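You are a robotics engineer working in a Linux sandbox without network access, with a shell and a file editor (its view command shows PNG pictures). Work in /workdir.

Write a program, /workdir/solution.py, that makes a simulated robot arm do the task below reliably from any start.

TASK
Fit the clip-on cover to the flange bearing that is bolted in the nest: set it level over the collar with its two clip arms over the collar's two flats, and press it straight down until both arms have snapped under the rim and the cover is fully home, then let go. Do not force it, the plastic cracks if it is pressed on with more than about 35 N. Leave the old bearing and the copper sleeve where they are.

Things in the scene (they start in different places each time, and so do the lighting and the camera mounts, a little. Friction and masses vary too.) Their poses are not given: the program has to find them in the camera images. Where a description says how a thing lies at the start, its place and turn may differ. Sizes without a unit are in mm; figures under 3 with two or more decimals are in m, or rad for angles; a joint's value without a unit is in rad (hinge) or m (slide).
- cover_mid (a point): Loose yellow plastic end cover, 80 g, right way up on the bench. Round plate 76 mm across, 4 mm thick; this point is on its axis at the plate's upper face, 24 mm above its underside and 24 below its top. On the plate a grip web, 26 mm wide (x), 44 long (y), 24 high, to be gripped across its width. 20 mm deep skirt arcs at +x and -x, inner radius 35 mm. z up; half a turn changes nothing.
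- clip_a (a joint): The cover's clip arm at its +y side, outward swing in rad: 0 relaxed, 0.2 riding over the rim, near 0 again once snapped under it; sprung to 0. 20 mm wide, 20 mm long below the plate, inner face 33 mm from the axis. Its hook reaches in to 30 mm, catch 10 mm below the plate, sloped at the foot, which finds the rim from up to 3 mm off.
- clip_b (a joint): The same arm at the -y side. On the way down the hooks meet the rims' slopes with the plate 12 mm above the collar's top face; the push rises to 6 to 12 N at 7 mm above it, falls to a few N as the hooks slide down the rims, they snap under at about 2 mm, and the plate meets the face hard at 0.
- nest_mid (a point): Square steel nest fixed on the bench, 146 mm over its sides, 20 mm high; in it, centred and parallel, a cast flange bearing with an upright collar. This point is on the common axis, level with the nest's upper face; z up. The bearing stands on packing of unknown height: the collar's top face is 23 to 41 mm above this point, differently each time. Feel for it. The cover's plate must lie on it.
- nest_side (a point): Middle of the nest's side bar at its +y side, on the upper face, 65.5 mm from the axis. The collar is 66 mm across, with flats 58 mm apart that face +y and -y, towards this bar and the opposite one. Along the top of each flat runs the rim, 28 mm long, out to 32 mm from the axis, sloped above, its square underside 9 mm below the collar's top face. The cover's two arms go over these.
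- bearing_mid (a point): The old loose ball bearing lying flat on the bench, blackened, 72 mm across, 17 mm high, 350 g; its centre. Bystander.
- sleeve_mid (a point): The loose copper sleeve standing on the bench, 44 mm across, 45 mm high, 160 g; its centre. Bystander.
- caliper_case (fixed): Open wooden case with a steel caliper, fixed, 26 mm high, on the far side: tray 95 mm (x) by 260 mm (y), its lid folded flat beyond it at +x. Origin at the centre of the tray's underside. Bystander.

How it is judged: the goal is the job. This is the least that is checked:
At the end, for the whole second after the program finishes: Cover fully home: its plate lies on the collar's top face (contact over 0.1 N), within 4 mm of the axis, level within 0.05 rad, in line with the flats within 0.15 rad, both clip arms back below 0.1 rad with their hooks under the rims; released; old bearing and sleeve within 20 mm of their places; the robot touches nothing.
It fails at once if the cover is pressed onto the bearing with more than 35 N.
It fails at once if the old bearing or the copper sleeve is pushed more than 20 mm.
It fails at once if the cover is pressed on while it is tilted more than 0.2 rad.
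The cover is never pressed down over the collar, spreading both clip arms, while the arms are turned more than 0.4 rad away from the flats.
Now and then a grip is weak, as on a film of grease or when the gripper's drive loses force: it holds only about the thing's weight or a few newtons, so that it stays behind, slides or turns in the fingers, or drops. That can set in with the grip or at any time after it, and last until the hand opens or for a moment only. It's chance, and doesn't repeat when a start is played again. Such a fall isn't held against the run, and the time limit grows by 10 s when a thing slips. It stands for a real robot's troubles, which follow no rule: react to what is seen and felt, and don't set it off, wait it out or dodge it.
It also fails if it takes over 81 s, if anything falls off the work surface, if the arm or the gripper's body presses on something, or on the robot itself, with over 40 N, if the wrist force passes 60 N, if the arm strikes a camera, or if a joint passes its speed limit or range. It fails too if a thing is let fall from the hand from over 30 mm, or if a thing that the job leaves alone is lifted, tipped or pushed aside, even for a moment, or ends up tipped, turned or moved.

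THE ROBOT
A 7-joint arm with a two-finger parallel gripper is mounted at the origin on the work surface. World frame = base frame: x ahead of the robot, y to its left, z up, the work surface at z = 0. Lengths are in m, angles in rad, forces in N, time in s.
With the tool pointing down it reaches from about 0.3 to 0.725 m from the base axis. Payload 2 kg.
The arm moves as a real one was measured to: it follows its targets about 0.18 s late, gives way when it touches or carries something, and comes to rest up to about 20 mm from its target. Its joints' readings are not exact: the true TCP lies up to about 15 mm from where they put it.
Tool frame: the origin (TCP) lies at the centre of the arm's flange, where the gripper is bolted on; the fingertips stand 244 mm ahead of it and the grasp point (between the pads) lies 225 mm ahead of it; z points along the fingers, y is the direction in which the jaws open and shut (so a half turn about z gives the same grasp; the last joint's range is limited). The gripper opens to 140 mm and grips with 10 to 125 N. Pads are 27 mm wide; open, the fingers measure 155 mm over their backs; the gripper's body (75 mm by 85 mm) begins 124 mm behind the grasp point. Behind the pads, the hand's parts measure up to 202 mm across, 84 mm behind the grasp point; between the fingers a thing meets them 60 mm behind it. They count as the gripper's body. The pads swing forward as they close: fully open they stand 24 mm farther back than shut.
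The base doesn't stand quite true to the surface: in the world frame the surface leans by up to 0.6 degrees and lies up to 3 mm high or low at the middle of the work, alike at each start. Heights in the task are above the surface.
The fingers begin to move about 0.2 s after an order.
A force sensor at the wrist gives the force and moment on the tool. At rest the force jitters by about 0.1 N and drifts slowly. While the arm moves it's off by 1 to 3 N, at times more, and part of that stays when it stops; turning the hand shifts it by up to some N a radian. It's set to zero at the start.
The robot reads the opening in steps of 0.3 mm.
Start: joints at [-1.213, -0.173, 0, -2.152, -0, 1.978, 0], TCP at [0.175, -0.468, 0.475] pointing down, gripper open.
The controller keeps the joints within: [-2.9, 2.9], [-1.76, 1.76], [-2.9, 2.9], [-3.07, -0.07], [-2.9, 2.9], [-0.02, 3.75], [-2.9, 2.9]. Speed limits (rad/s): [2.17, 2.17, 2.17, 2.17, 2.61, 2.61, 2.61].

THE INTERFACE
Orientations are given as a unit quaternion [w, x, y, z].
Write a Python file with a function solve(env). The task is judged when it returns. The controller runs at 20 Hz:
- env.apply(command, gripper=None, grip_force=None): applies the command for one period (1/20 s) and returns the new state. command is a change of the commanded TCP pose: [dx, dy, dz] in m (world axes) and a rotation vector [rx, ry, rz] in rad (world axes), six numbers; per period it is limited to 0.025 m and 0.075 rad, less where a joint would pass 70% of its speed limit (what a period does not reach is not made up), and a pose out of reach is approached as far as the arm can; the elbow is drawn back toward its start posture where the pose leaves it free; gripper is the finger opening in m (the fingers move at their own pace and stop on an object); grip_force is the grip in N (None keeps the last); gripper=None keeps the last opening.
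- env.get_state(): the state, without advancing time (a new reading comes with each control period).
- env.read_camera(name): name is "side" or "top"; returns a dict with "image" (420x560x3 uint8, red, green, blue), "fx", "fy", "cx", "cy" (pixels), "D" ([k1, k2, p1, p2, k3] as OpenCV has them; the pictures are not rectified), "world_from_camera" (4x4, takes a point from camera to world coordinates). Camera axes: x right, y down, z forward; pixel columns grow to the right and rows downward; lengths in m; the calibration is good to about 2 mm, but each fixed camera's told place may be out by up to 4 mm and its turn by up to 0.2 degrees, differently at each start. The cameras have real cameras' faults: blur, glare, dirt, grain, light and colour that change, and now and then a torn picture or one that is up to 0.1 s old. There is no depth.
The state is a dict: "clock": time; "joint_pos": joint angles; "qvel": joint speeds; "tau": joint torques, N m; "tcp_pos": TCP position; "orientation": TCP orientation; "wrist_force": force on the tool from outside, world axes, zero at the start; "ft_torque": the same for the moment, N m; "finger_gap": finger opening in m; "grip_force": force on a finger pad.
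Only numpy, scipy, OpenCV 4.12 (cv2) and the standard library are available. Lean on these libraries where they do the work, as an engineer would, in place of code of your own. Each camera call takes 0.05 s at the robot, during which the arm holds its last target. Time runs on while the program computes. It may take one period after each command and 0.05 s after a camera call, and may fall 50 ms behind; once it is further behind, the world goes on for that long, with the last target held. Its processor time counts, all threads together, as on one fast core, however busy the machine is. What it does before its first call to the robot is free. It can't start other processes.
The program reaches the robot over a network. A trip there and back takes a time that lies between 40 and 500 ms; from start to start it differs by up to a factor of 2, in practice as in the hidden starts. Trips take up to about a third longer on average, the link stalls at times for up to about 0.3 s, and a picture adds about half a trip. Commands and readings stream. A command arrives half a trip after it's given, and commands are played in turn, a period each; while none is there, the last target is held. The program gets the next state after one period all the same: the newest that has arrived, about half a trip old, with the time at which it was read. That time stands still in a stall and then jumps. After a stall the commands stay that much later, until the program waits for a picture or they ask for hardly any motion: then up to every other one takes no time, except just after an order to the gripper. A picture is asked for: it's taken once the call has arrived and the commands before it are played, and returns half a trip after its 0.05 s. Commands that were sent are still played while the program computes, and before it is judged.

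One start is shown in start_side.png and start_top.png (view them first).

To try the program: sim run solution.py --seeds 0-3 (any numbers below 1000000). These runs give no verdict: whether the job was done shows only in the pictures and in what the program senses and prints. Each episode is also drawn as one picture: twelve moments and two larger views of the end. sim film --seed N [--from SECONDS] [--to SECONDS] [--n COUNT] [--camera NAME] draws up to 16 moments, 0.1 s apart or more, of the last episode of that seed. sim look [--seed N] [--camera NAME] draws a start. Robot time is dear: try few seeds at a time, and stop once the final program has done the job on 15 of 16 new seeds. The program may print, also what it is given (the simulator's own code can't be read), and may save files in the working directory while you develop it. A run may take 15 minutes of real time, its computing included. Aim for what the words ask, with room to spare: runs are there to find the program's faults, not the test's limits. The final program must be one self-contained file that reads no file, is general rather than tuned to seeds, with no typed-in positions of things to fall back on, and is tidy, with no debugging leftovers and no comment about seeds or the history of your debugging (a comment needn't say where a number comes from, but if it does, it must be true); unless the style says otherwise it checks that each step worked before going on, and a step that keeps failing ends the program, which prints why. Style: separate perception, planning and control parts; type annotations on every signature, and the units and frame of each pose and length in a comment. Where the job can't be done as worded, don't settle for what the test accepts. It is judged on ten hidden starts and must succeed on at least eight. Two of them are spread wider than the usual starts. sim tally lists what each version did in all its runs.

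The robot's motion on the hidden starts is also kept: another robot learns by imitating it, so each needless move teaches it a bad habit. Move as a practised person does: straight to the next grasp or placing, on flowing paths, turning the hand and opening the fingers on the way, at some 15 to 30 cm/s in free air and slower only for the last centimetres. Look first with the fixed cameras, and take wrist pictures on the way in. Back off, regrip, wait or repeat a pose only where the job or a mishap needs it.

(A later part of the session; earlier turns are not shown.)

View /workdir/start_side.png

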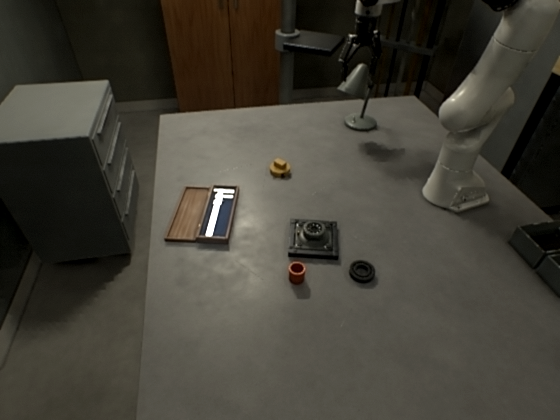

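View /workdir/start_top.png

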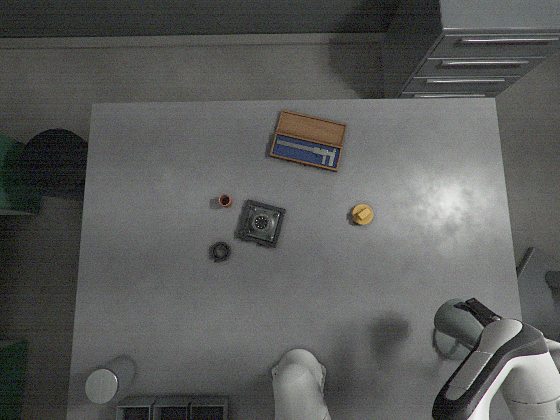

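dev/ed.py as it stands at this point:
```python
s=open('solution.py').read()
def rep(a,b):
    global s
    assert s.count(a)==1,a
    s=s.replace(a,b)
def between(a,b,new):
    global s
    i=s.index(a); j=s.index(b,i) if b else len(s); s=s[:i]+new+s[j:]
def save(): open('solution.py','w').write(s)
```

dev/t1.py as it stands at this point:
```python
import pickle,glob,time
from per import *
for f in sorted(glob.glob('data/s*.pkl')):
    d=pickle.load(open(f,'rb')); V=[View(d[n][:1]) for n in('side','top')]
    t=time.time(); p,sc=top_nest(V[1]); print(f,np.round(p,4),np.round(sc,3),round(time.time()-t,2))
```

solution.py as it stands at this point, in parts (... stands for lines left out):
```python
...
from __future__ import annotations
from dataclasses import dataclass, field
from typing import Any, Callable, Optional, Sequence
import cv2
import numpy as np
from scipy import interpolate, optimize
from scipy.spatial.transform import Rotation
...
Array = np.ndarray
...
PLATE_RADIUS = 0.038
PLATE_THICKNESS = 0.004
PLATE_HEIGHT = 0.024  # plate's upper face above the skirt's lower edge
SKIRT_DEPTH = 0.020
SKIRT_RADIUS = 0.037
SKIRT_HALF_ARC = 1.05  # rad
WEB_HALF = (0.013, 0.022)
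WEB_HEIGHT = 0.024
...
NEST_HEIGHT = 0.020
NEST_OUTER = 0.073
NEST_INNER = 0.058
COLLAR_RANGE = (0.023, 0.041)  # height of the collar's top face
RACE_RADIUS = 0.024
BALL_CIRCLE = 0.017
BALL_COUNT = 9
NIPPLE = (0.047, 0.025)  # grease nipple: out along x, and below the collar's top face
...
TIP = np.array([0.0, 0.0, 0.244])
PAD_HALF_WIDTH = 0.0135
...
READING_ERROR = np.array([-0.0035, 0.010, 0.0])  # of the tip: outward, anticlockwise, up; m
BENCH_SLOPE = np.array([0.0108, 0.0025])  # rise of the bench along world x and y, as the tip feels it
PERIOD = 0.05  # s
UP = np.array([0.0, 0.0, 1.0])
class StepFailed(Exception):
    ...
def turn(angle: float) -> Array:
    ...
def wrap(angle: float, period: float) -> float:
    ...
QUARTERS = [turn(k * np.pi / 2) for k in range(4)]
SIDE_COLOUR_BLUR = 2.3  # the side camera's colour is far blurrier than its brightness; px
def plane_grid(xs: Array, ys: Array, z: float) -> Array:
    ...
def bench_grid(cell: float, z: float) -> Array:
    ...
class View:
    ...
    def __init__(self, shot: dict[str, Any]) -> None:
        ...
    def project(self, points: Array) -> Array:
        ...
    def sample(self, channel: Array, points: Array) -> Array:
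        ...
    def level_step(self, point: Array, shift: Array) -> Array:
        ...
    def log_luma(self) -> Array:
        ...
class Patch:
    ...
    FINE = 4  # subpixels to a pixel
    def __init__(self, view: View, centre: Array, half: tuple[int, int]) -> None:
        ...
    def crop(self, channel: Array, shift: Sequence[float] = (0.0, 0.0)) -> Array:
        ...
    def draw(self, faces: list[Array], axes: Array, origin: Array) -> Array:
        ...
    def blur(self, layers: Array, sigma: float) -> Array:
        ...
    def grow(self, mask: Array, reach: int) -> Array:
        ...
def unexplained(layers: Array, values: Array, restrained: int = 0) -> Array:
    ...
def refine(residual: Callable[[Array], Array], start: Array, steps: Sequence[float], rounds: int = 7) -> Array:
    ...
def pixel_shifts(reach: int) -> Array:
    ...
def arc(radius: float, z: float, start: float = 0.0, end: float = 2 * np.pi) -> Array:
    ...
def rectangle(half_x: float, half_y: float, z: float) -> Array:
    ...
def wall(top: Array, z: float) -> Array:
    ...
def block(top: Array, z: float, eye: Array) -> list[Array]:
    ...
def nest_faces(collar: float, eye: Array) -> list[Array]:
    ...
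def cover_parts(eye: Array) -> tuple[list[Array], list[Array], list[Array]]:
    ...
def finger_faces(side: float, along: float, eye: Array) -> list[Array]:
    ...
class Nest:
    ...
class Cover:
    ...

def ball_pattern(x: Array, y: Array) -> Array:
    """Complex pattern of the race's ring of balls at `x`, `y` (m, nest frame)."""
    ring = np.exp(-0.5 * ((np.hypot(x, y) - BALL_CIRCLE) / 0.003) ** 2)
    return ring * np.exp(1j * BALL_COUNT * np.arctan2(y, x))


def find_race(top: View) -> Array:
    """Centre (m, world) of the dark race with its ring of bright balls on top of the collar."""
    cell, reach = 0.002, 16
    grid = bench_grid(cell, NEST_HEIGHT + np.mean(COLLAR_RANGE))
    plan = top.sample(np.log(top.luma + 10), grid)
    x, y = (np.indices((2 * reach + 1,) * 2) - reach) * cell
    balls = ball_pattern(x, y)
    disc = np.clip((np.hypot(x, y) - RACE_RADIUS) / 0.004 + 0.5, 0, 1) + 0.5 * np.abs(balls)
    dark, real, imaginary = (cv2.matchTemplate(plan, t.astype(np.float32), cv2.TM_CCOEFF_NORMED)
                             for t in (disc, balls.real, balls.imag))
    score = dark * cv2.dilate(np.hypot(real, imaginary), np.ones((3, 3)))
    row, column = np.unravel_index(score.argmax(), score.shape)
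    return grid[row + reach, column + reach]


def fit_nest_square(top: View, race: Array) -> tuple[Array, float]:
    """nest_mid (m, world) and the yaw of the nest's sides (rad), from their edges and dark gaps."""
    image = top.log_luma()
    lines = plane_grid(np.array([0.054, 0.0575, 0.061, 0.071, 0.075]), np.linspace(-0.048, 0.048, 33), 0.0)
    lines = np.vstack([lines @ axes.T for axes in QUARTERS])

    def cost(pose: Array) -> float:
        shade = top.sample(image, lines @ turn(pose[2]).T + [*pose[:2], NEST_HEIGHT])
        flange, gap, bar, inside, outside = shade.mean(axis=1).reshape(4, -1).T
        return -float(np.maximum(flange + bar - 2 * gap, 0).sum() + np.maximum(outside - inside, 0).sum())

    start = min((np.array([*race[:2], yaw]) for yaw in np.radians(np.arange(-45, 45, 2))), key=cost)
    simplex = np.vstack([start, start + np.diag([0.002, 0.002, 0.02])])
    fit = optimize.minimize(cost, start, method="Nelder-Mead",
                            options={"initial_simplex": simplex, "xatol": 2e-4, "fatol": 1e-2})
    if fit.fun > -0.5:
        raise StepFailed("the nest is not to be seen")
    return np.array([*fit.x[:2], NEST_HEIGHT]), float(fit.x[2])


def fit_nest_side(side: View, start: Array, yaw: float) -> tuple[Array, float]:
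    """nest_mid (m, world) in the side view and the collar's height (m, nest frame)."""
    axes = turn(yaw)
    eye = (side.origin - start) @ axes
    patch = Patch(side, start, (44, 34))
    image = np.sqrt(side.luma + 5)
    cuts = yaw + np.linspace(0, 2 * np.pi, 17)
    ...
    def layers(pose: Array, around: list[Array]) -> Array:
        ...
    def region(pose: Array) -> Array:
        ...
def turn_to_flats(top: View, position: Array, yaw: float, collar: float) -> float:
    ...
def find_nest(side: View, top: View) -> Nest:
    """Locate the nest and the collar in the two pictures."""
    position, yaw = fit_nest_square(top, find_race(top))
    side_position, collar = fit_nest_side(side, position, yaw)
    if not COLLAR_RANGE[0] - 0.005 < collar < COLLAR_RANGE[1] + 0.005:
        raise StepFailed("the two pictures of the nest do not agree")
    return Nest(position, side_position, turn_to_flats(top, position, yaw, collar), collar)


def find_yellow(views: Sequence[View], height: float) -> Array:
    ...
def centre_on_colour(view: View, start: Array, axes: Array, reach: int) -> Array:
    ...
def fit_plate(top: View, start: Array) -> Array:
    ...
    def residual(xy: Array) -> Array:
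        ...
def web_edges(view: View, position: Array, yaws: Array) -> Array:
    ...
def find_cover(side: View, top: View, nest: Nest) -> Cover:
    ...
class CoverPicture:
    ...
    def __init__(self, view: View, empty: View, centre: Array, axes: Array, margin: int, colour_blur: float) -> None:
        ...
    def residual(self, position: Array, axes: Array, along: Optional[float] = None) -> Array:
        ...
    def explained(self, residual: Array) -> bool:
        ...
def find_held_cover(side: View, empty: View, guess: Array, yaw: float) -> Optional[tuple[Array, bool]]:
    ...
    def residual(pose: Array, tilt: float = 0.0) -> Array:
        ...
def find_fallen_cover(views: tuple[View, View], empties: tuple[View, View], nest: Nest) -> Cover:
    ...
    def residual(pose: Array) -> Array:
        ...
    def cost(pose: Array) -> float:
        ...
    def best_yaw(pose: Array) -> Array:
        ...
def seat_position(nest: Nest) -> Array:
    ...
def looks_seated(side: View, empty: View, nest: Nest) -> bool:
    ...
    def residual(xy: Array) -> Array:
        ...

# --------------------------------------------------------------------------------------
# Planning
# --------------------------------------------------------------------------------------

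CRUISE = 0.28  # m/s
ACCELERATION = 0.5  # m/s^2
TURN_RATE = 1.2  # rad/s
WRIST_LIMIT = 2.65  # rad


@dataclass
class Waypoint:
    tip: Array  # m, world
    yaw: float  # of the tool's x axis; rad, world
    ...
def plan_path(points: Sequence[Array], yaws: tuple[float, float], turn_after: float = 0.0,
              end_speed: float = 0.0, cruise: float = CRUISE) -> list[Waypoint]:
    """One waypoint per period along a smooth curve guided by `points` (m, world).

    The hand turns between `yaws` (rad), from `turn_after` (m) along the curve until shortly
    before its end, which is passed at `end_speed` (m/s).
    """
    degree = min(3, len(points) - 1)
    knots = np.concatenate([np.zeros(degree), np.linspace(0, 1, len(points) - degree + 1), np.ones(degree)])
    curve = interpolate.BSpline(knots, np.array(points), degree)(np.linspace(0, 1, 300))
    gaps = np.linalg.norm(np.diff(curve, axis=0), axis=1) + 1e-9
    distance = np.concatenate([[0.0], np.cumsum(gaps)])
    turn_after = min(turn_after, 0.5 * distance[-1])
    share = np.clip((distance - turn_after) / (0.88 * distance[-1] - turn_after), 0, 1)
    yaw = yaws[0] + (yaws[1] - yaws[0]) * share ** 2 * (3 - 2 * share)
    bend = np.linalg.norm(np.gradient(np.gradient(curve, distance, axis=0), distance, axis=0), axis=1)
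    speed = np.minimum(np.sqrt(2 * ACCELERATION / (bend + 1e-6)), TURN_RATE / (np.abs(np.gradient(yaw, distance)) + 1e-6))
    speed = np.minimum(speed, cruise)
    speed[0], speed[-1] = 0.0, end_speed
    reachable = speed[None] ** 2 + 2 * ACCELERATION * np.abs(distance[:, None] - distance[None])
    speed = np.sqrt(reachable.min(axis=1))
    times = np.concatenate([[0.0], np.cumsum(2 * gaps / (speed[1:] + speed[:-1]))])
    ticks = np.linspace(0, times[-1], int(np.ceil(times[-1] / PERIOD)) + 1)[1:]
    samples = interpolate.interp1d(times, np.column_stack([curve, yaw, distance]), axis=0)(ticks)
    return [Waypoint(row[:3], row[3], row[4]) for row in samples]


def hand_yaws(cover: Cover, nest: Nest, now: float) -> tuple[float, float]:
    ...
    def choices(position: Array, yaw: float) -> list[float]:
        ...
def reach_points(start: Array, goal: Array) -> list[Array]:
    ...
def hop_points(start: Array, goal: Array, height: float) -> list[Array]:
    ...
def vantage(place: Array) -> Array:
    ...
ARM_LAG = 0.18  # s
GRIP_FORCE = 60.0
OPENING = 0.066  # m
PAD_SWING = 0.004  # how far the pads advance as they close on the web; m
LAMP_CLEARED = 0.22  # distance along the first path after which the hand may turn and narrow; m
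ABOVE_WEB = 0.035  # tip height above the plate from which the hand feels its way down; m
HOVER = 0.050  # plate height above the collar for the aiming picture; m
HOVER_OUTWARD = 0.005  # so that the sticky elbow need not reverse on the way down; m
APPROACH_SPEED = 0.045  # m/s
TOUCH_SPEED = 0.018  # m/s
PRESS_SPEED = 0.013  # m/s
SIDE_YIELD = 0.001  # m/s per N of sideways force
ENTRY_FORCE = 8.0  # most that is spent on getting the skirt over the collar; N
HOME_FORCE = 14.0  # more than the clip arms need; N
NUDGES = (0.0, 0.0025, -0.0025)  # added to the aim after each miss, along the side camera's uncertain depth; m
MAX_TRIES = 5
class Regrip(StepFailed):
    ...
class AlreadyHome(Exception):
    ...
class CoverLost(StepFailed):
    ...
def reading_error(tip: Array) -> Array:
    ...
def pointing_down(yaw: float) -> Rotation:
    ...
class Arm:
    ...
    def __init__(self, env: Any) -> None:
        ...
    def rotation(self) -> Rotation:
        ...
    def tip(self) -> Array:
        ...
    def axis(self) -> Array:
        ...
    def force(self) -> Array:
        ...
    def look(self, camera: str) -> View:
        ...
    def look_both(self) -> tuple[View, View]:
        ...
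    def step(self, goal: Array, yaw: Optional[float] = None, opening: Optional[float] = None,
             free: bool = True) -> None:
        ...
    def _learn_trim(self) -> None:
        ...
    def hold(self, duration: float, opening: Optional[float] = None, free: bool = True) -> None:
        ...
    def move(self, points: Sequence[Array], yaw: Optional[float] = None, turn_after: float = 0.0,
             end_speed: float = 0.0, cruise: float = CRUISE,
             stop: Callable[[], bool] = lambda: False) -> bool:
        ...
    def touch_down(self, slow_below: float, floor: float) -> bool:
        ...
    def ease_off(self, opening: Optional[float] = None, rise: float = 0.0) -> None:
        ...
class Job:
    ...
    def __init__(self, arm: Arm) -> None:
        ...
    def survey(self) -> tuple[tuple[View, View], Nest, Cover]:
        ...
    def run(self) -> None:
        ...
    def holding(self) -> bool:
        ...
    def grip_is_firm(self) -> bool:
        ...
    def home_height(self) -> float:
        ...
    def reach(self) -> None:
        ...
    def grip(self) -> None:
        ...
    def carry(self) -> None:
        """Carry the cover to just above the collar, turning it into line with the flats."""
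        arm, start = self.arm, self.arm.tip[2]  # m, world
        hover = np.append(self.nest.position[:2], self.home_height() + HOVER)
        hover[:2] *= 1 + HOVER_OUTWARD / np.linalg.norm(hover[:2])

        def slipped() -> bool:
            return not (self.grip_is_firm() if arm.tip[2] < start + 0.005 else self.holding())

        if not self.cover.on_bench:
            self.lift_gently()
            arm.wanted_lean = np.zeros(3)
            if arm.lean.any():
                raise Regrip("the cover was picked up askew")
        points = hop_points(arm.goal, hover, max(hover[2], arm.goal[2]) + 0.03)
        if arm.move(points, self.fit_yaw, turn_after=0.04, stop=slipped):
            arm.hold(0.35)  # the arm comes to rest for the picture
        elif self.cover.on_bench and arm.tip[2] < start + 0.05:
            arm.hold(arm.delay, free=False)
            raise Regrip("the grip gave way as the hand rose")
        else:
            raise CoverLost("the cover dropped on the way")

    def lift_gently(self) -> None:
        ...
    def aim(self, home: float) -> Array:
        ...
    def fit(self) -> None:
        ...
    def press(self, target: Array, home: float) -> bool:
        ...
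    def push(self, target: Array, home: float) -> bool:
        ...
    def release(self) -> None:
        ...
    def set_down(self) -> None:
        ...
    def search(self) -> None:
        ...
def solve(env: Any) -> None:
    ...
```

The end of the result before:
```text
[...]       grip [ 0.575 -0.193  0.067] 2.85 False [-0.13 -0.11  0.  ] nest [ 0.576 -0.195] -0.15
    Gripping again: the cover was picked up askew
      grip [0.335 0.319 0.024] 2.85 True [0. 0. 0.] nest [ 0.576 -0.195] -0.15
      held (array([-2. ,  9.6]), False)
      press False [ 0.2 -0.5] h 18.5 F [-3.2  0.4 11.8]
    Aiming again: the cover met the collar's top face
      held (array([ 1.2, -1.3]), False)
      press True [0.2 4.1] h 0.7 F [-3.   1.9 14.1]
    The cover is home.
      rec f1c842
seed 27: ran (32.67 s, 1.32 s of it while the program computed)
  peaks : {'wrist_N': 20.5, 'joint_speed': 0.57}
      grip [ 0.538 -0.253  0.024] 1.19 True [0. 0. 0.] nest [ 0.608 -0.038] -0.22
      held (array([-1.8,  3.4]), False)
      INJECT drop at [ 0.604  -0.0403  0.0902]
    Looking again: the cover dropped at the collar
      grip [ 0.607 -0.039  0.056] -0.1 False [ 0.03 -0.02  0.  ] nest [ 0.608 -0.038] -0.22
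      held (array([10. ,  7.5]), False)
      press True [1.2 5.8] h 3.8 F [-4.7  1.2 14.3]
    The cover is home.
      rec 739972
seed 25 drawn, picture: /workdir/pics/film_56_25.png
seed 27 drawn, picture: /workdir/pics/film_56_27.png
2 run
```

```bash
cd /workdir; python3 - <<'E'
import sys; sys.path.insert(0,'.')
from solution import *
import pickle
L,I,N=pickle.load(open('data/rF1_005c8b.pkl','rb')); r=[]
for k in range(2,8):
    sh=I[k][1]; x0,y0=View(sh).project(np.array([.5,-.2,.03])).astype(int)-[25,25]
    r.append(cv2.resize(sh['image'][y0:y0+50,x0:x0+50,::-1],None,fx=6,fy=6,interpolation=cv2.INTER_CUBIC))
cv2.imwrite('/tmp/h.png',np.hstack(r))
E
```

View /tmp/h.png

View /workdir/pics/film_54_23.png

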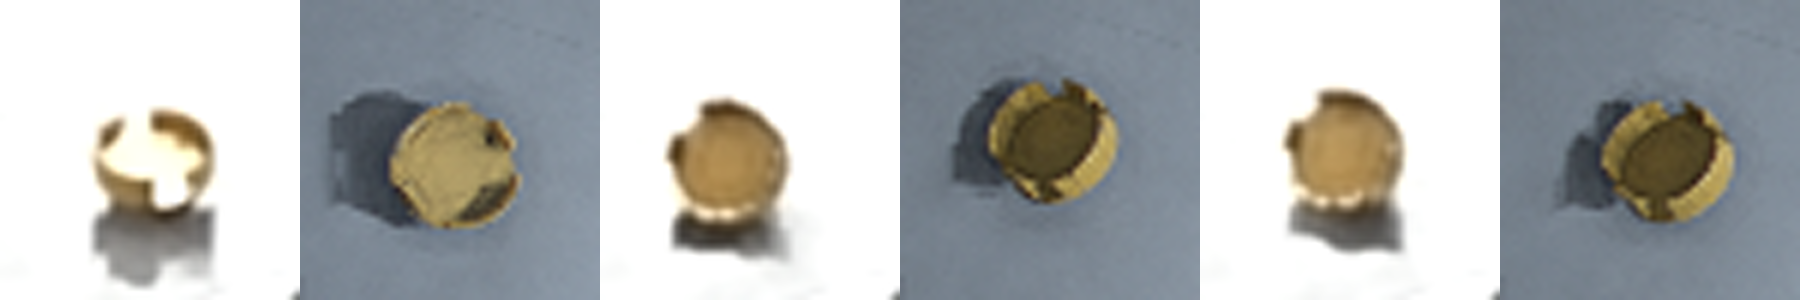

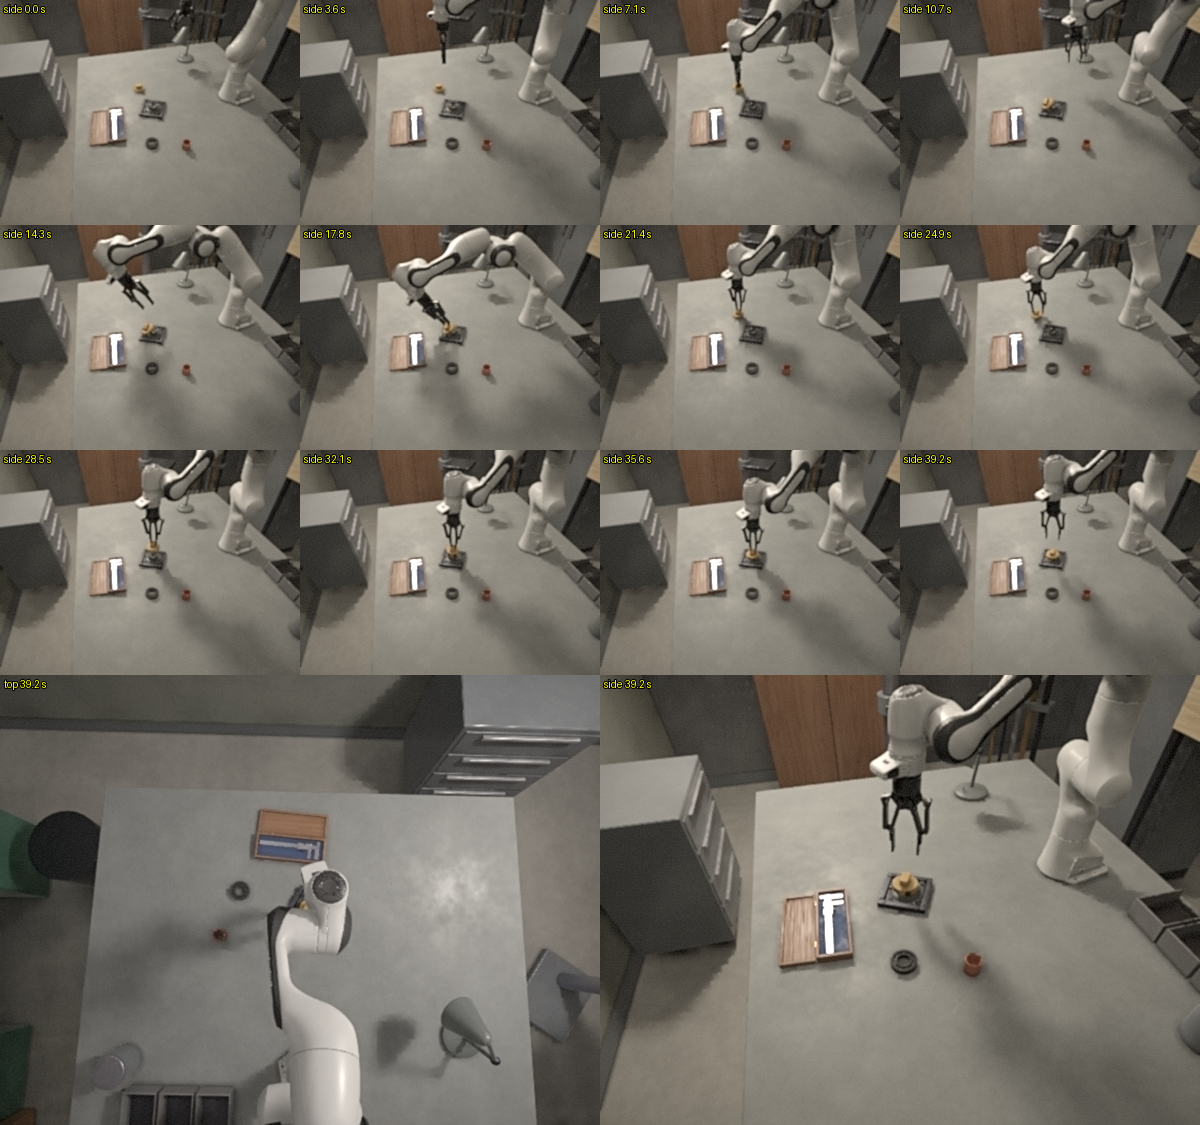

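```bash
cd /workdir; python3 - <<'E'
import sys,re; sys.path.insert(0,'dev')
from ed import *
rep('''def find_race(top: View) -> Array:
    """Centre (m, world) of the dark race with its ring of bright balls on top of the collar."""''','''def find_races(top: View) -> list[tuple[float, Array]]:
    """The three best matches, as score and centre (m, world), for the dark race with its bright balls."""''')
between("    row, column = np.unravel_index(score.argmax(), score.shape)\n    return grid[row + reach","def fit_nest_square",'''    matches = []
    for _ in range(3):
        _, best, _, (column, row) = cv2.minMaxLoc(score)
        matches.append((best, grid[row + reach, column + reach]))
        cv2.circle(score, (column, row), reach, 0.0, cv2.FILLED)
    return matches


''')
rep('''tuple[Array, float]:
    """nest_mid (m, world) and the yaw of the nest's sides (rad), from their edges and dark gaps."""''','''tuple[float, Array, float]:
    """Score, nest_mid (m, world) and yaw (rad, world) of the bars' edges and gaps around `race` (m, world)."""''')
rep('''    if fit.fun > -0.5:
        raise StepFailed("the nest is not to be seen")
    return np.array([*fit.x[:2], NEST_HEIGHT])''','''    return -fit.fun, np.array([*fit.x[:2], NEST_HEIGHT])''')
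rep('''    position, yaw = fit_nest_square(top, find_race(top))
''','''    candidates = [(match, *fit_nest_square(top, race)) for match, race in find_races(top)]
    _, edges, position, yaw = max(candidates, key=lambda candidate: candidate[0] * candidate[1])
    if edges < 0.5:
        raise StepFailed("the nest is not to be seen")
''')
rep('''    speed = np.minimum(np.sqrt(2 * ACCELERATION / (bend + 1e-6)), TURN_RATE / (np.abs(np.gradient(yaw, distance)) + 1e-6))
    speed = np.minimum(speed, cruise)
''','''    wrist = yaw - np.arctan2(curve[:, 1], curve[:, 0])
    twist = np.abs(np.gradient([yaw, wrist], distance, axis=1)).max(axis=0)
    speed = np.minimum(np.sqrt(2 * ACCELERATION / (bend + 1e-6)), TURN_RATE / (twist + 1e-6)).clip(max=cruise)
''')
rep("TURN_RATE = 1.2  # rad/s","TURN_RATE = 1.3  # of the hand and of the last joint; rad/s")
rep("WRIST_LIMIT = 2.65  # rad","WRIST_LIMIT = 2.65  # of the last joint; rad")
rep("max(hover[2], arm.goal[2]) + 0.03)","max(hover[2], arm.goal[2]) + 0.025)")
save()
E
python3 - <<'E'
import sys; sys.path.insert(0,'.')
from solution import *
import pickle,glob,time
for f in sorted(glob.glob('data/s*.pkl')):
    d=pickle.load(open(f,'rb')); t=time.time(); V=View(d['side'][0]),View(d['top'][0]); n=find_nest(*V)
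    c=sorted(m*fit_nest_square(V[1],r)[0] for m,r in find_races(V[1])); print(n.position[:2].round(3),round(n.yaw,2),round(c[-1]/c[-2],1),end='; ')
E
echo; awk 'length>120{print FILENAME":"FNR}' solution.py; cat solution.py
```

```text
[ 0.576 -0.04 ] 0.09 231.1; [ 0.573 -0.081] -0.58 37.0; [ 0.529 -0.032] -0.49 38.2; [ 0.628 -0.013] 0.54 11.9; [0.527 0.114] -0.5 125.9; [ 0.563 -0.022] -0.25 54.2; [ 0.499 -0.037] -0.15 24.9; [ 0.624 -0.009] -0.33 4.2; [0.477 0.063] 0.34 37.8; [ 0.503 -0.098] 0.33 19.9; [ 0.581 -0.058] -0.42 139.2; [ 0.469 -0.01 ] -0.57 91.1; [0.589 0.003] -0.38 22.4; [ 0.603 -0.048] -0.29 31.7; [0.528 0.017] 0.43 214.7; [0.508 0.019] -0.55 35.0; [0.64  0.083] -0.17 81.7; [0.49  0.049] -0.15 268.2; [0.452 0.098] -0.5 31.1; [ 0.549 -0.027] -0.53 26.1; 
solution.py:557
"""Fit the clip-on cover to the flange bearing in the nest.

Lengths are in m, angles in rad, forces in N and times in s. "World" is the robot's base
frame. The cover frame has its origin at cover_mid and the nest frame at nest_mid; both
have z up and y towards a clip arm or a flat. The "tip" is the point between the shut
fingertips.
"""
from __future__ import annotations

from dataclasses import dataclass, field
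from typing import Any, Callable, Optional, Sequence

import cv2
import numpy as np
from scipy import interpolate, optimize
from scipy.spatial.transform import Rotation

cv2.setNumThreads(1)
Array = np.ndarray

# Cover, lengths in m in the cover frame.
PLATE_RADIUS = 0.038
PLATE_THICKNESS = 0.004
PLATE_HEIGHT = 0.024  # plate's upper face above the skirt's lower edge
SKIRT_DEPTH = 0.020
SKIRT_RADIUS = 0.037
SKIRT_HALF_ARC = 1.05  # rad
WEB_HALF = (0.013, 0.022)
WEB_HEIGHT = 0.024

# Nest and bearing, lengths in m in the nest frame.
NEST_HEIGHT = 0.020
NEST_OUTER = 0.073
NEST_INNER = 0.058
COLLAR_RANGE = (0.023, 0.041)  # height of the collar's top face
RACE_RADIUS = 0.024
BALL_CIRCLE = 0.017
BALL_COUNT = 9
NIPPLE = (0.047, 0.025)  # grease nipple: out along x, and below the collar's top face

# Hand, lengths in m in the tool frame.
TIP = np.array([0.0, 0.0, 0.244])
PAD_HALF_WIDTH = 0.0135

# Calibration of the cell, measured in practice runs; it was alike in all of them.
READING_ERROR = np.array([-0.0035, 0.010, 0.0])  # of the tip: outward, anticlockwise, up; m
BENCH_SLOPE = np.array([0.0108, 0.0025])  # rise of the bench along world x and y, as the tip feels it

PERIOD = 0.05  # s
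UP = np.array([0.0, 0.0, 1.0])


class StepFailed(Exception):
    """A step of the job did not work; the message says why."""


def turn(angle: float) -> Array:
    """Matrix of a turn about z by `angle` (rad)."""
    c, s = np.cos(angle), np.sin(angle)
    return np.array([[c, -s, 0.0], [s, c, 0.0], [0.0, 0.0, 1.0]])


def wrap(angle: float, period: float) -> float:
    """`angle` (rad) brought within half a period of zero."""
    return (angle + period / 2) % period - period / 2


QUARTERS = [turn(k * np.pi / 2) for k in range(4)]


# --------------------------------------------------------------------------------------
# Perception
# --------------------------------------------------------------------------------------

SIDE_COLOUR_BLUR = 2.3  # the side camera's colour is far blurrier than its brightness; px


def plane_grid(xs: Array, ys: Array, z: float) -> Array:
    """Points (m) of a level grid, x along the rows and y along the columns."""
    x, y = np.meshgrid(xs, ys, indexing="ij")
    return np.dstack([x, y, np.full_like(x, z)])


def bench_grid(cell: float, z: float) -> Array:
    """Grid over the part of the bench that the arm works on (m, world)."""
    return plane_grid(np.arange(0.22, 0.86, cell), np.arange(-0.54, 0.54, cell), z)


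class View:
    """One picture with its calibration, white-balanced on the grey bench."""

    def __init__(self, shot: dict[str, Any]) -> None:
        self.focal = np.array([shot["fx"], shot["fy"]])  # px
        self.centre = np.array([shot["cx"], shot["cy"]])  # px
        self.distortion = np.asarray(shot["D"], float)
        pose = np.asarray(shot["world_from_camera"])
        self.axes, self.origin = pose[:3, :3], pose[:3, 3]  # world, m
        image = shot["image"].astype(np.float32)
        bench = np.median(self.sample(image, bench_grid(0.02, 0.0)).reshape(-1, 3), axis=0) + 1
        self.image = image * (bench.mean() / bench)
        self.luma = cv2.cvtColor(self.image, cv2.COLOR_RGB2GRAY)
        self.yellow = self.luma - self.image[..., 2]
        self.unclipped = np.clip((250 - image.max(axis=2)) / 15, 0.1, 1.0)  # low where colour is washed out

    def project(self, points: Array) -> Array:
        """Pixels of `points` (m, world), for an array of any shape."""
        local = (points - self.origin) @ self.axes
        x, y = local[..., 0] / local[..., 2], local[..., 1] / local[..., 2]
        k1, k2, p1, p2, k3 = self.distortion
        r2 = x * x + y * y
        gain = 1 + r2 * (k1 + r2 * (k2 + r2 * k3))
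        bent = [x * gain + 2 * p1 * x * y + p2 * (r2 + 2 * x * x),
                y * gain + 2 * p2 * x * y + p1 * (r2 + 2 * y * y)]
        return np.stack(bent, axis=-1) * self.focal + self.centre

    def sample(self, channel: Array, points: Array) -> Array:
        """Values of an image `channel` at a 2-D grid of `points` (m, world)."""
        pixels = self.project(points).astype(np.float32)
        return cv2.remap(channel, pixels, None, cv2.INTER_CUBIC, borderMode=cv2.BORDER_REPLICATE)

    def level_step(self, point: Array, shift: Array) -> Array:
        """Level move (m, world) that shifts the image of `point` (m, world) by `shift` (px)."""
        slope = (self.project(point + 1e-3 * np.eye(3)[:2]) - self.project(point)).T / 1e-3
        return np.append(np.linalg.solve(slope, shift), 0.0)

    def log_luma(self) -> Array:
        """Lightly smoothed brightness in which an edge's contrast does not depend on the light."""
        return np.log(cv2.GaussianBlur(self.luma, (0, 0), 0.5) + 10)


class Patch:
    """A window of a view in which polygon models are drawn and compared with the picture."""

    FINE = 4  # subpixels to a pixel

    def __init__(self, view: View, centre: Array, half: tuple[int, int]) -> None:
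        """`centre` in m, world; `half` is half the width and height in px."""
        self.view = view
        self.middle = np.round(view.project(centre))
        self.corner = self.middle - half
        self.width, self.height = 2 * half[0] + 1, 2 * half[1] + 1
        rows, columns = np.indices((self.height * self.FINE, self.width * self.FINE)) // self.FINE
        self.owner = (rows * self.width + columns).ravel()

    def crop(self, channel: Array, shift: Sequence[float] = (0.0, 0.0)) -> Array:
        """The window's pixels as a vector, with the window moved by `shift` (px)."""
        middle = tuple(map(float, self.middle + shift))
        return cv2.getRectSubPix(channel, (self.width, self.height), middle).ravel().astype(float)

    def draw(self, faces: list[Array], axes: Array, origin: Array) -> Array:
        """Share of each pixel that each face covers, the background first.

        `faces` (m, model frame) come from back to front; `axes` and `origin` (m) give the
        model's pose in the world.
        """
        pixels = self.view.project(np.vstack(faces) @ axes.T + origin) - self.corner
        corners = np.round(((pixels + 0.5) * self.FINE - 0.5) * 16).astype(np.int32)
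        labels = np.zeros((self.height * self.FINE, self.width * self.FINE), np.uint8)
        ends = np.cumsum([len(face) for face in faces])
        for label, polygon in enumerate(np.split(corners, ends[:-1]), start=1):
            cv2.fillPoly(labels, [polygon], label, cv2.LINE_8, 4)
        count = len(faces) + 1
        shares = np.bincount(self.owner * count + labels.ravel(),
                             minlength=self.width * self.height * count)
        return shares.reshape(-1, count).astype(np.float32) / self.FINE ** 2

    def blur(self, layers: Array, sigma: float) -> Array:
        """Columns of window pixels blurred by `sigma` (px)."""
        size = 2 * int(2.5 * sigma) + 1
        image = layers.reshape(self.height, self.width, -1)
        return cv2.GaussianBlur(image, (size, size), sigma).reshape(layers.shape)

    def grow(self, mask: Array, reach: int) -> Array:
        """A mask of window pixels widened by `reach` (px)."""
        disc = cv2.getStructuringElement(cv2.MORPH_ELLIPSE, (2 * reach + 1,) * 2)
        return cv2.dilate(mask.reshape(self.height, self.width).astype(np.uint8), disc).ravel() > 0


def unexplained(layers: Array, values: Array, restrained: int = 0) -> Array:
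    """What is left of pixel `values` when each layer is given the shade that fits best.

    The shades of the first `restrained` layers are drawn towards zero.
    """
    layers = layers.astype(float)
    normal = layers.T @ layers + np.diag(np.where(np.arange(layers.shape[1]) < restrained, 3.0, 0.01))
    return values - layers @ np.linalg.solve(normal, layers.T @ values)


def refine(residual: Callable[[Array], Array], start: Array, steps: Sequence[float], rounds: int = 7) -> Array:
    """Robust Gauss-Newton fit. Drawn models change in small jumps, hence the wide `steps`."""
    guess = np.array(start, float)
    for _ in range(rounds):
        error = residual(guess)
        slope = np.array([residual(guess + d) - residual(guess - d) for d in np.diag(steps)]).T / 2
        weight = (1 + (error / (1.5 * error.std() + 1e-9)) ** 2) ** -0.25
        move = np.linalg.lstsq(slope * weight[:, None], -error * weight, rcond=None)[0]
        guess += np.clip(move, -3, 3) * steps
        if np.abs(move).max() < 0.25:
            break
    return guess


def pixel_shifts(reach: int) -> Array:
    """All whole shifts of up to `reach` px along both image axes."""
    return np.indices((2 * reach + 1,) * 2).reshape(2, -1).T - float(reach)


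def arc(radius: float, z: float, start: float = 0.0, end: float = 2 * np.pi) -> Array:
    """Points (m, model frame) of a level arc about the z axis."""
    angles = np.linspace(start, end, 2 + int(abs(end - start) / 0.2))
    return np.column_stack([radius * np.cos(angles), radius * np.sin(angles), np.full(len(angles), z)])


def rectangle(half_x: float, half_y: float, z: float) -> Array:
    """Corners (m, model frame) of a level rectangle, anticlockwise."""
    return np.array([[half_x, -half_y, z], [half_x, half_y, z], [-half_x, half_y, z], [-half_x, -half_y, z]])


def wall(top: Array, z: float) -> Array:
    """The upright face that hangs from the line `top` down to height `z` (m, model frame)."""
    return np.vstack([top, top[::-1] * [1, 1, 0] + z * UP])


def block(top: Array, z: float, eye: Array) -> list[Array]:
    """Faces seen from `eye` of a block from the rectangle `top` down to `z` (m, model frame)."""
    edges = [top[[k, (k + 1) % 4]] for k in range(4)]
    return [wall(e, z) for e in edges if np.cross(eye - e[0], e[1] - e[0])[2] > 0] + [top]


def nest_faces(collar: float, eye: Array) -> list[Array]:
    """Faces of the nest and of its bearing with the top at height `collar` (m, nest frame)."""
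    bearing = np.arctan2(eye[1], eye[0])
    flange, flange_half = collar - 0.0345, 0.0545
    neck, neck_radius, dome_radius, rim = collar - 0.027, 0.0318, 0.0473, 0.0305
    behind, before = [rectangle(NEST_OUTER, NEST_OUTER, 0.0)], []
    for axes in QUARTERS:
        bars = [np.array([[NEST_INNER, 0, 0], [NEST_OUTER, 0, 0], [NEST_OUTER, s * NEST_OUTER, 0],
                          [NEST_INNER, s * NEST_INNER, 0]]) @ axes.T for s in (-1, 1)]
        if (eye @ axes)[0] > NEST_OUTER:
            before += bars + [wall(rectangle(NEST_OUTER, NEST_OUTER, 0.0)[:2], -NEST_HEIGHT) @ axes.T]
        else:
            behind += bars
    quadrant = rectangle(flange_half / 2, flange_half / 2, flange) + [flange_half / 2, flange_half / 2, 0]
    casting = [quadrant @ axes.T for axes in QUARTERS]
    cuts = bearing + np.linspace(-2.2, 2.2, 7)
    casting += [np.vstack([arc(neck_radius, neck, a, b), arc(dome_radius, flange, b, a)])
                for a, b in zip(cuts, cuts[1:])]
    flats = [1.0, rim, 1.0]
    cuts = bearing + np.linspace(-np.pi / 2, np.pi / 2, 4)
    top = [wall(arc(neck_radius, collar, a, b).clip(np.negative(flats), flats), neck)
           for a, b in zip(cuts, cuts[1:])]
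    top += [arc(neck_radius, collar).clip(np.negative(flats), flats), arc(RACE_RADIUS, collar), arc(0.012, collar)]
    return behind + casting + before + top


def cover_parts(eye: Array) -> tuple[list[Array], list[Array], list[Array]]:
    """Faces (m, cover frame) of the skirt with the arms, of the plate's top and of the web."""
    bearing = np.arctan2(eye[1], eye[0])
    lower = []
    for side in (0.0, np.pi):
        cuts = side + np.linspace(-SKIRT_HALF_ARC, SKIRT_HALF_ARC, 4)
        lower += [arc(SKIRT_RADIUS, -PLATE_THICKNESS, a, b) for a, b in zip(cuts, cuts[1:])]
        lower.append(rectangle(0.010, 0.0355, -PLATE_THICKNESS)[1:3] @ turn(side).T)
    lower.sort(key=lambda edge: edge.mean(axis=0) @ eye)
    cuts = bearing + np.linspace(-np.pi / 2, np.pi / 2, 4)
    rim = [wall(arc(PLATE_RADIUS, 0.0, a, b), -PLATE_THICKNESS) for a, b in zip(cuts, cuts[1:])]
    cuts = np.linspace(0, 2 * np.pi, 9) + np.pi / 8  # sectors, since the fingers shade part of the plate
    plate = [np.vstack([np.zeros(3), arc(PLATE_RADIUS, 0.0, a, b)]) for a, b in zip(cuts, cuts[1:])]
    return ([wall(edge, -PLATE_HEIGHT) for edge in lower] + rim, plate,
            block(rectangle(*WEB_HALF, WEB_HEIGHT), 0.0, eye))


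def finger_faces(side: float, along: float, eye: Array) -> list[Array]:
    """Faces (m, cover frame) of the tapered finger at the web's +x or -x `side`, `along` (m) its length."""
    half, taper = 0.006, 0.007
    faces = block(rectangle(half, PAD_HALF_WIDTH, 0.07) + [side * (WEB_HALF[0] + half), along, 0], 0.0, eye)
    for face in faces:
        face[(face[:, 2] == 0) & (np.abs(face[:, 0]) > WEB_HALF[0] + half), 0] -= side * taper
    return faces


@dataclass
class Nest:
    position: Array  # nest_mid as the top camera sees it; m, world
    side_position: Array  # nest_mid as the side camera sees it; m, world
    yaw: float  # rad, world
    collar: float  # height of the collar's top face; m, nest frame


@dataclass
class Cover:
    position: Array  # cover_mid; m, world
    yaw: float  # rad, world
    on_bench: bool = False
    lean: Array = field(default_factory=lambda: np.zeros(3))  # from level; rotation vector, rad, world


def ball_pattern(x: Array, y: Array) -> Array:
    """Complex pattern of the race's ring of balls at `x`, `y` (m, nest frame)."""
    ring = np.exp(-0.5 * ((np.hypot(x, y) - BALL_CIRCLE) / 0.003) ** 2)
    return ring * np.exp(1j * BALL_COUNT * np.arctan2(y, x))


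def find_races(top: View) -> list[tuple[float, Array]]:
    """The three best matches, as score and centre (m, world), for the dark race with its bright balls."""
    cell, reach = 0.002, 16
    grid = bench_grid(cell, NEST_HEIGHT + np.mean(COLLAR_RANGE))
    plan = top.sample(np.log(top.luma + 10), grid)
    x, y = (np.indices((2 * reach + 1,) * 2) - reach) * cell
    balls = ball_pattern(x, y)
    disc = np.clip((np.hypot(x, y) - RACE_RADIUS) / 0.004 + 0.5, 0, 1) + 0.5 * np.abs(balls)
    dark, real, imaginary = (cv2.matchTemplate(plan, t.astype(np.float32), cv2.TM_CCOEFF_NORMED)
< truncated lines 315-814 >
...op: Callable[[], bool] = lambda: False) -> bool:
        """Follow a curve guided by `points` (m, world), ending at `yaw` (rad, world).

        Returns False, after braking, if `stop` comes true on the way.
        """
        yaws = (self.yaw, self.yaw if yaw is None else yaw)
        for point in plan_path(points, yaws, turn_after, end_speed, cruise):
            stride = point.tip - self.goal
            self.step(point.tip, point.yaw)
            if stop():
                for share in (0.75, 0.5, 0.25):
                    self.step(self.goal + share * stride, free=False)
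                return False
        return True

    def touch_down(self, slow_below: float, floor: float) -> bool:
        """Descend until the hand touches something; False if it reaches `floor` instead.

        `slow_below` and `floor` are tip heights (m, world).
        """
        forces = [self.force[2]]
        while self.tip[2] > floor and self.goal[2] > floor - 0.03:
            speed = np.interp(self.goal[2] - slow_below, [0.0, 0.012], [TOUCH_SPEED, APPROACH_SPEED])
            self.step(self.goal - speed * PERIOD * UP)
            forces.append(self.force[2])
            settled = len(forces) > 14 and self.tip[2] < slow_below + 0.005  # the sensor is noisy at speed
            if forces[-1] - np.median(forces[-30:]) > (2.0 if settled else 5.0):
                return True
        return False

    def ease_off(self, opening: Optional[float] = None, rise: float = 0.0) -> None:
        """Stop pushing: bring the reference back to the tip, plus `rise` (m), and order `opening` (m)."""
        start, end = self.goal, np.append(self.goal[:2], self.tip[2] + rise)
        for share in (0.4, 0.8, 1.0):
            self.step(start + share * (end - start), opening=opening, free=False)


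class Job:
    """The job's steps, each checked, and what is done about mishaps."""

    def __init__(self, arm: Arm) -> None:
        self.arm = arm
        self.empties, self.nest, self.cover = self.survey()
        self.empty = self.empties[0]
        self.grip_yaw, self.fit_yaw = hand_yaws(self.cover, self.nest, arm.yaw)  # rad, world
        self.bench_spot = self.cover.position  # tip with the cover gripped on the bench; m, world
        self.levelled = False  # whether the cover has been set down for looking tilted

    def survey(self) -> tuple[tuple[View, View], Nest, Cover]:
        """The side and top views with the nest still bare, and the nest and the cover found in them."""
        reason = ""
        for _ in range(3):
            side, top = self.arm.look_both()
            try:
                nest = find_nest(side, top)
                return (side, top), nest, find_cover(side, top, nest)
            except StepFailed as failure:
                reason = str(failure)
        raise StepFailed(reason)

    def run(self) -> None:
        """Fit the cover, starting over from the grip after a mishap."""
        approach = self.reach
        for _ in range(MAX_TRIES):
            try:
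                approach()
                self.grip()
                self.carry()
                self.fit()
                self.release()
                return
            except AlreadyHome:
                return
            except Regrip as mishap:
                print(f"Gripping again: {mishap}")
                approach = self.set_down
            except CoverLost as mishap:
                print(f"Looking again: {mishap}")
                approach = self.search
        raise StepFailed(f"the cover is not fitted after {MAX_TRIES} tries")

    def holding(self) -> bool:
        """Whether the web is between the pads."""
        return abs(self.arm.state["finger_gap"] - 2 * WEB_HALF[0]) < 0.006

    def grip_is_firm(self) -> bool:
        """Whether the pads also press on it."""
        return self.holding() and self.arm.state["grip_force"] > GRIP_FORCE / 3

    def home_height(self) -> float:
        """Tip height (m, world) with the cover home and the fingertips on its plate."""
        return self.bench_spot[2] + BENCH_SLOPE @ (self.nest.position - self.bench_spot)[:2] + self.nest.collar

    def reach(self) -> None:
        """Bring the hand from its start to just above the cover, narrowing the jaws on the way."""
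        points = reach_points(self.arm.goal, self.cover.position + ABOVE_WEB * UP)
        for point in plan_path(points, (self.arm.yaw, self.grip_yaw), LAMP_CLEARED, APPROACH_SPEED):
            self.arm.step(point.tip, point.yaw, OPENING if point.progress > LAMP_CLEARED else None)

    def grip(self) -> None:
        """Close on the web; on the bench, feel for the plate with the fingertips first."""
        arm, plate = self.arm, self.cover.position[2]  # m, world
        if self.cover.on_bench:
            if not arm.touch_down(plate, plate - 0.022):
                raise CoverLost("the fingertips did not meet the plate")
            if arm.tip[2] > plate + 0.012:
                raise CoverLost("a finger met something above the plate")
            arm.ease_off(0.0, PAD_SWING)
        else:  # a perched cover is not pressed on
            goal = self.cover.position + 0.005 * arm.axis
            if not arm.move([arm.goal, goal], cruise=TOUCH_SPEED, stop=lambda: arm.force[2] > 3.0):
                arm.ease_off()
            arm.hold(0.2, 0.0, free=False)
        deadline = arm.state["clock"] + arm.delay + 0.8
        while not self.grip_is_firm() and arm.state["clock"] < deadline:
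            arm.hold(PERIOD, free=False)
        if not self.holding():
            raise CoverLost("the jaws did not close on the web")
        if self.cover.on_bench:
            self.bench_spot = arm.tip
        if not self.grip_is_firm():
            raise (Regrip if self.cover.on_bench else CoverLost)("the grip is weak")

    def carry(self) -> None:
        """Carry the cover to just above the collar, turning it into line with the flats."""
        arm, start = self.arm, self.arm.tip[2]  # m, world
        hover = np.append(self.nest.position[:2], self.home_height() + HOVER)
        hover[:2] *= 1 + HOVER_OUTWARD / np.linalg.norm(hover[:2])

        def slipped() -> bool:
            return not (self.grip_is_firm() if arm.tip[2] < start + 0.005 else self.holding())

        if not self.cover.on_bench:
            self.lift_gently()
            arm.wanted_lean = np.zeros(3)
            if arm.lean.any():
                raise Regrip("the cover was picked up askew")
        points = hop_points(arm.goal, hover, max(hover[2], arm.goal[2]) + 0.025)
        if arm.move(points, self.fit_yaw, turn_after=0.04, stop=slipped):
            arm.hold(0.35)  # the arm comes to rest for the picture
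        elif self.cover.on_bench and arm.tip[2] < start + 0.05:
            arm.hold(arm.delay, free=False)
            raise Regrip("the grip gave way as the hand rose")
        else:
            raise CoverLost("the cover dropped on the way")

    def lift_gently(self) -> None:
        """Raise the cover off the bearing; if its hooks hold it there, finish the job instead."""
        arm = self.arm
        if arm.move([arm.goal, arm.goal + 0.03 * arm.axis], cruise=0.035, stop=lambda: arm.force[2] < -6.0):
            return
        arm.ease_off()
        if np.linalg.norm(arm.lean) > 0.18:
            raise CoverLost("the cover is caught askew")
        arm.wanted_lean = np.zeros(3)
        arm.hold(arm.delay + 0.3, free=False)
        if not self.push(arm.tip, self.home_height()):
            raise CoverLost("the cover is caught above the collar")
        self.release()
        raise AlreadyHome

    def aim(self, home: float) -> Array:
        """Tip position (m, world) that puts the cover on the collar's axis, from a side picture.

        One picture cannot tell distance from height, so the cover's height is taken from
        how far the tip is above `home` (m, world).
        """
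        arm, nest = self.arm, self.nest
        for _ in range(3):
            side, tip = arm.look("side"), arm.tip
            if not self.holding():
                raise CoverLost("the cover dropped over the nest")
            guess = seat_position(nest) + tip - np.append(nest.position[:2], home)
            found = find_held_cover(side, self.empty, guess, nest.yaw)
            if found is None:
                continue
            position, tilted = found
            if tilted and not self.levelled:  # the same look after a fresh grip is a trick of the light
                self.levelled = True
                raise Regrip("the cover has turned in the fingers")
            return tip + (nest.side_position - position) * [1, 1, 0]
        raise Regrip("the cover cannot be made out between the fingers")

    def fit(self) -> None:
        """Line the cover up with the collar and press it home, aiming again if it lands on top."""
        arm, home = self.arm, self.home_height()
        depth = (self.empty.origin - self.nest.position) * [1, 1, 0]
        if self.press(self.aim(home), home):
            return
        for nudge in NUDGES:
            home = arm.tip[2] - SKIRT_DEPTH
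            arm.ease_off(rise=-0.002)
            if abs(home - self.home_height()) > 0.008:
                self.lift_gently()
                raise Regrip("the cover has slid in the fingers")
            print("Aiming again: the cover met the collar's top face")
            target = self.aim(home) + nudge * depth / np.linalg.norm(depth)
            self.lift_gently()
            if self.press(target, home):
                return
        self.lift_gently()
        raise Regrip("the cover does not go over the collar")

    def press(self, target: Array, home: float) -> bool:
        """Glide to just above the collar at `target` (m, world), then `push` towards `home` (m, world)."""
        arm = self.arm
        entry = np.append(target[:2], home + SKIRT_DEPTH + 0.013)
        bend = entry + 0.6 * max(arm.goal[2] - entry[2], 0.0) * UP
        arm.move([arm.goal, bend, entry], end_speed=PRESS_SPEED, cruise=0.06)
        return self.push(target, home)

    def push(self, target: Array, home: float) -> bool:
        """Lower the tip at `target` towards height `home` (m, world) until the cover stops hard.

        The force allowed depends on the height: slight above the collar, moderate at its edge
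        and full once the skirt is over it. Returns False if the skirt stays on top.
        """
        arm = self.arm
        free_forces, touching, last_force = [], False, 0.0
        while arm.goal[2] > arm.tip[2] - 0.045:
            height = arm.tip[2] - home
            if not self.holding():
                arm.ease_off()
                raise CoverLost("the cover dropped at the collar")
            if height < -0.010:
                self.lift_gently()
                raise Regrip("the cover did not meet the collar")
            if not touching:
                free_forces.append(arm.force)
            load = arm.force - np.median(free_forces[-20:], axis=0)
            touching = touching or load[2] > 2.0 or height < SKIRT_DEPTH - 0.004
            force, last_force = min(load[2], last_force), load[2]  # a single reading may be the snap's jolt
            if force > np.interp(height, [0.013, 0.016, 0.024, 0.027], [HOME_FORCE, ENTRY_FORCE, ENTRY_FORCE, 2.0]):
                if height > 0.005:
                    arm.hold(arm.delay, free=False)  # the commands still under way may yet move it on
                if arm.tip[2] - home > height - 0.002:
                    break
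            if touching:
                velocity = np.append(SIDE_YIELD * np.clip(load[:2], -5, 5), -PRESS_SPEED)
            else:
                astray = np.linalg.norm((arm.tip - target)[:2])
                velocity = -PRESS_SPEED * np.interp(astray, [0.001, 0.0025], [1.0, 0.35]) * UP
            arm.step(arm.goal + velocity * PERIOD, free=not touching)
        return arm.tip[2] - home < 0.013

    def release(self) -> None:
        """Let go, rise clear and check in a picture that the cover is home."""
        arm = self.arm
        if arm.tip[2] > self.home_height() + 0.002:  # it has shifted in the grip: let the fingertips seat it
            arm.hold(0.7, 2 * WEB_HALF[0] + 0.008, free=False)
        arm.ease_off(OPENING)
        arm.hold(0.25, free=False)  # the jaws part
        arm.move([arm.goal, arm.goal + 0.09 * UP])
        if not any(looks_seated(arm.look("side"), self.empty, self.nest) for _ in range(2)):
            raise CoverLost("the cover does not look home")

    def set_down(self) -> None:
        """Bring the hand back to where the cover lay on the bench and open it there."""
        arm, spot, held = self.arm, self.bench_spot, self.holding()
        if not held:
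            arm.hold(0.4, OPENING, free=False)
        above = spot + ABOVE_WEB * UP
        if np.linalg.norm((arm.goal - spot)[:2]) > 0.03:
            points = hop_points(arm.goal, above, max(arm.goal[2], self.home_height() + HOVER + 0.02))
            if not arm.move(points, self.grip_yaw, turn_after=0.02, end_speed=APPROACH_SPEED,
                            stop=lambda: held and not self.holding()):
                raise CoverLost("the cover dropped on the way back")
        elif arm.goal[2] > above[2] + 0.01:
            arm.move([arm.goal, above], self.grip_yaw, end_speed=APPROACH_SPEED)
        self.cover = Cover(np.append(spot[:2], PLATE_HEIGHT), arm.yaw + np.pi / 2, on_bench=True)
        if held:
            arm.touch_down(spot[2] + 0.005, spot[2] - 0.003)
            arm.ease_off(OPENING, 0.008)
            arm.hold(arm.delay + 0.2, free=False)

    def search(self) -> None:
        """Stand clear of the cameras, find the cover again and bring the hand above it."""
        arm, nest = self.arm, self.nest
        arm.hold(0.3, OPENING, free=False)
        lookout = vantage(arm.tip)
        arm.wanted_lean = np.zeros(3)
        arm.move(hop_points(arm.goal, lookout, lookout[2])[:-2])
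        views = arm.look_both()
        self.cover = cover = find_fallen_cover(views, self.empties, nest)
        lean = np.linalg.norm(cover.lean)  # rad
        from_seat = cover.position - nest.position - (nest.collar + PLATE_THICKNESS) * UP  # m, world
        if lean < 0.05 and np.linalg.norm(from_seat) < 0.004 and abs(wrap(cover.yaw - nest.yaw, np.pi)) < 0.15:
            raise AlreadyHome
        self.grip_yaw, self.fit_yaw = hand_yaws(cover, nest, arm.yaw)
        arm.wanted_lean = cover.lean if lean > 0.08 else np.zeros(3)
        above = cover.position + ABOVE_WEB * arm.axis
        arm.move([arm.goal, above + 0.11 * arm.axis, above + 0.05 * arm.axis, above], self.grip_yaw,
                 end_speed=APPROACH_SPEED if cover.on_bench else 0.0, cruise=0.2)


def solve(env: Any) -> None:
    """Do the job, or say why it could not be done."""
    try:
        Job(Arm(env)).run()
        print("The cover is home.")
    except StepFailed as failure:
        print(f"Stopped: {failure}")
```

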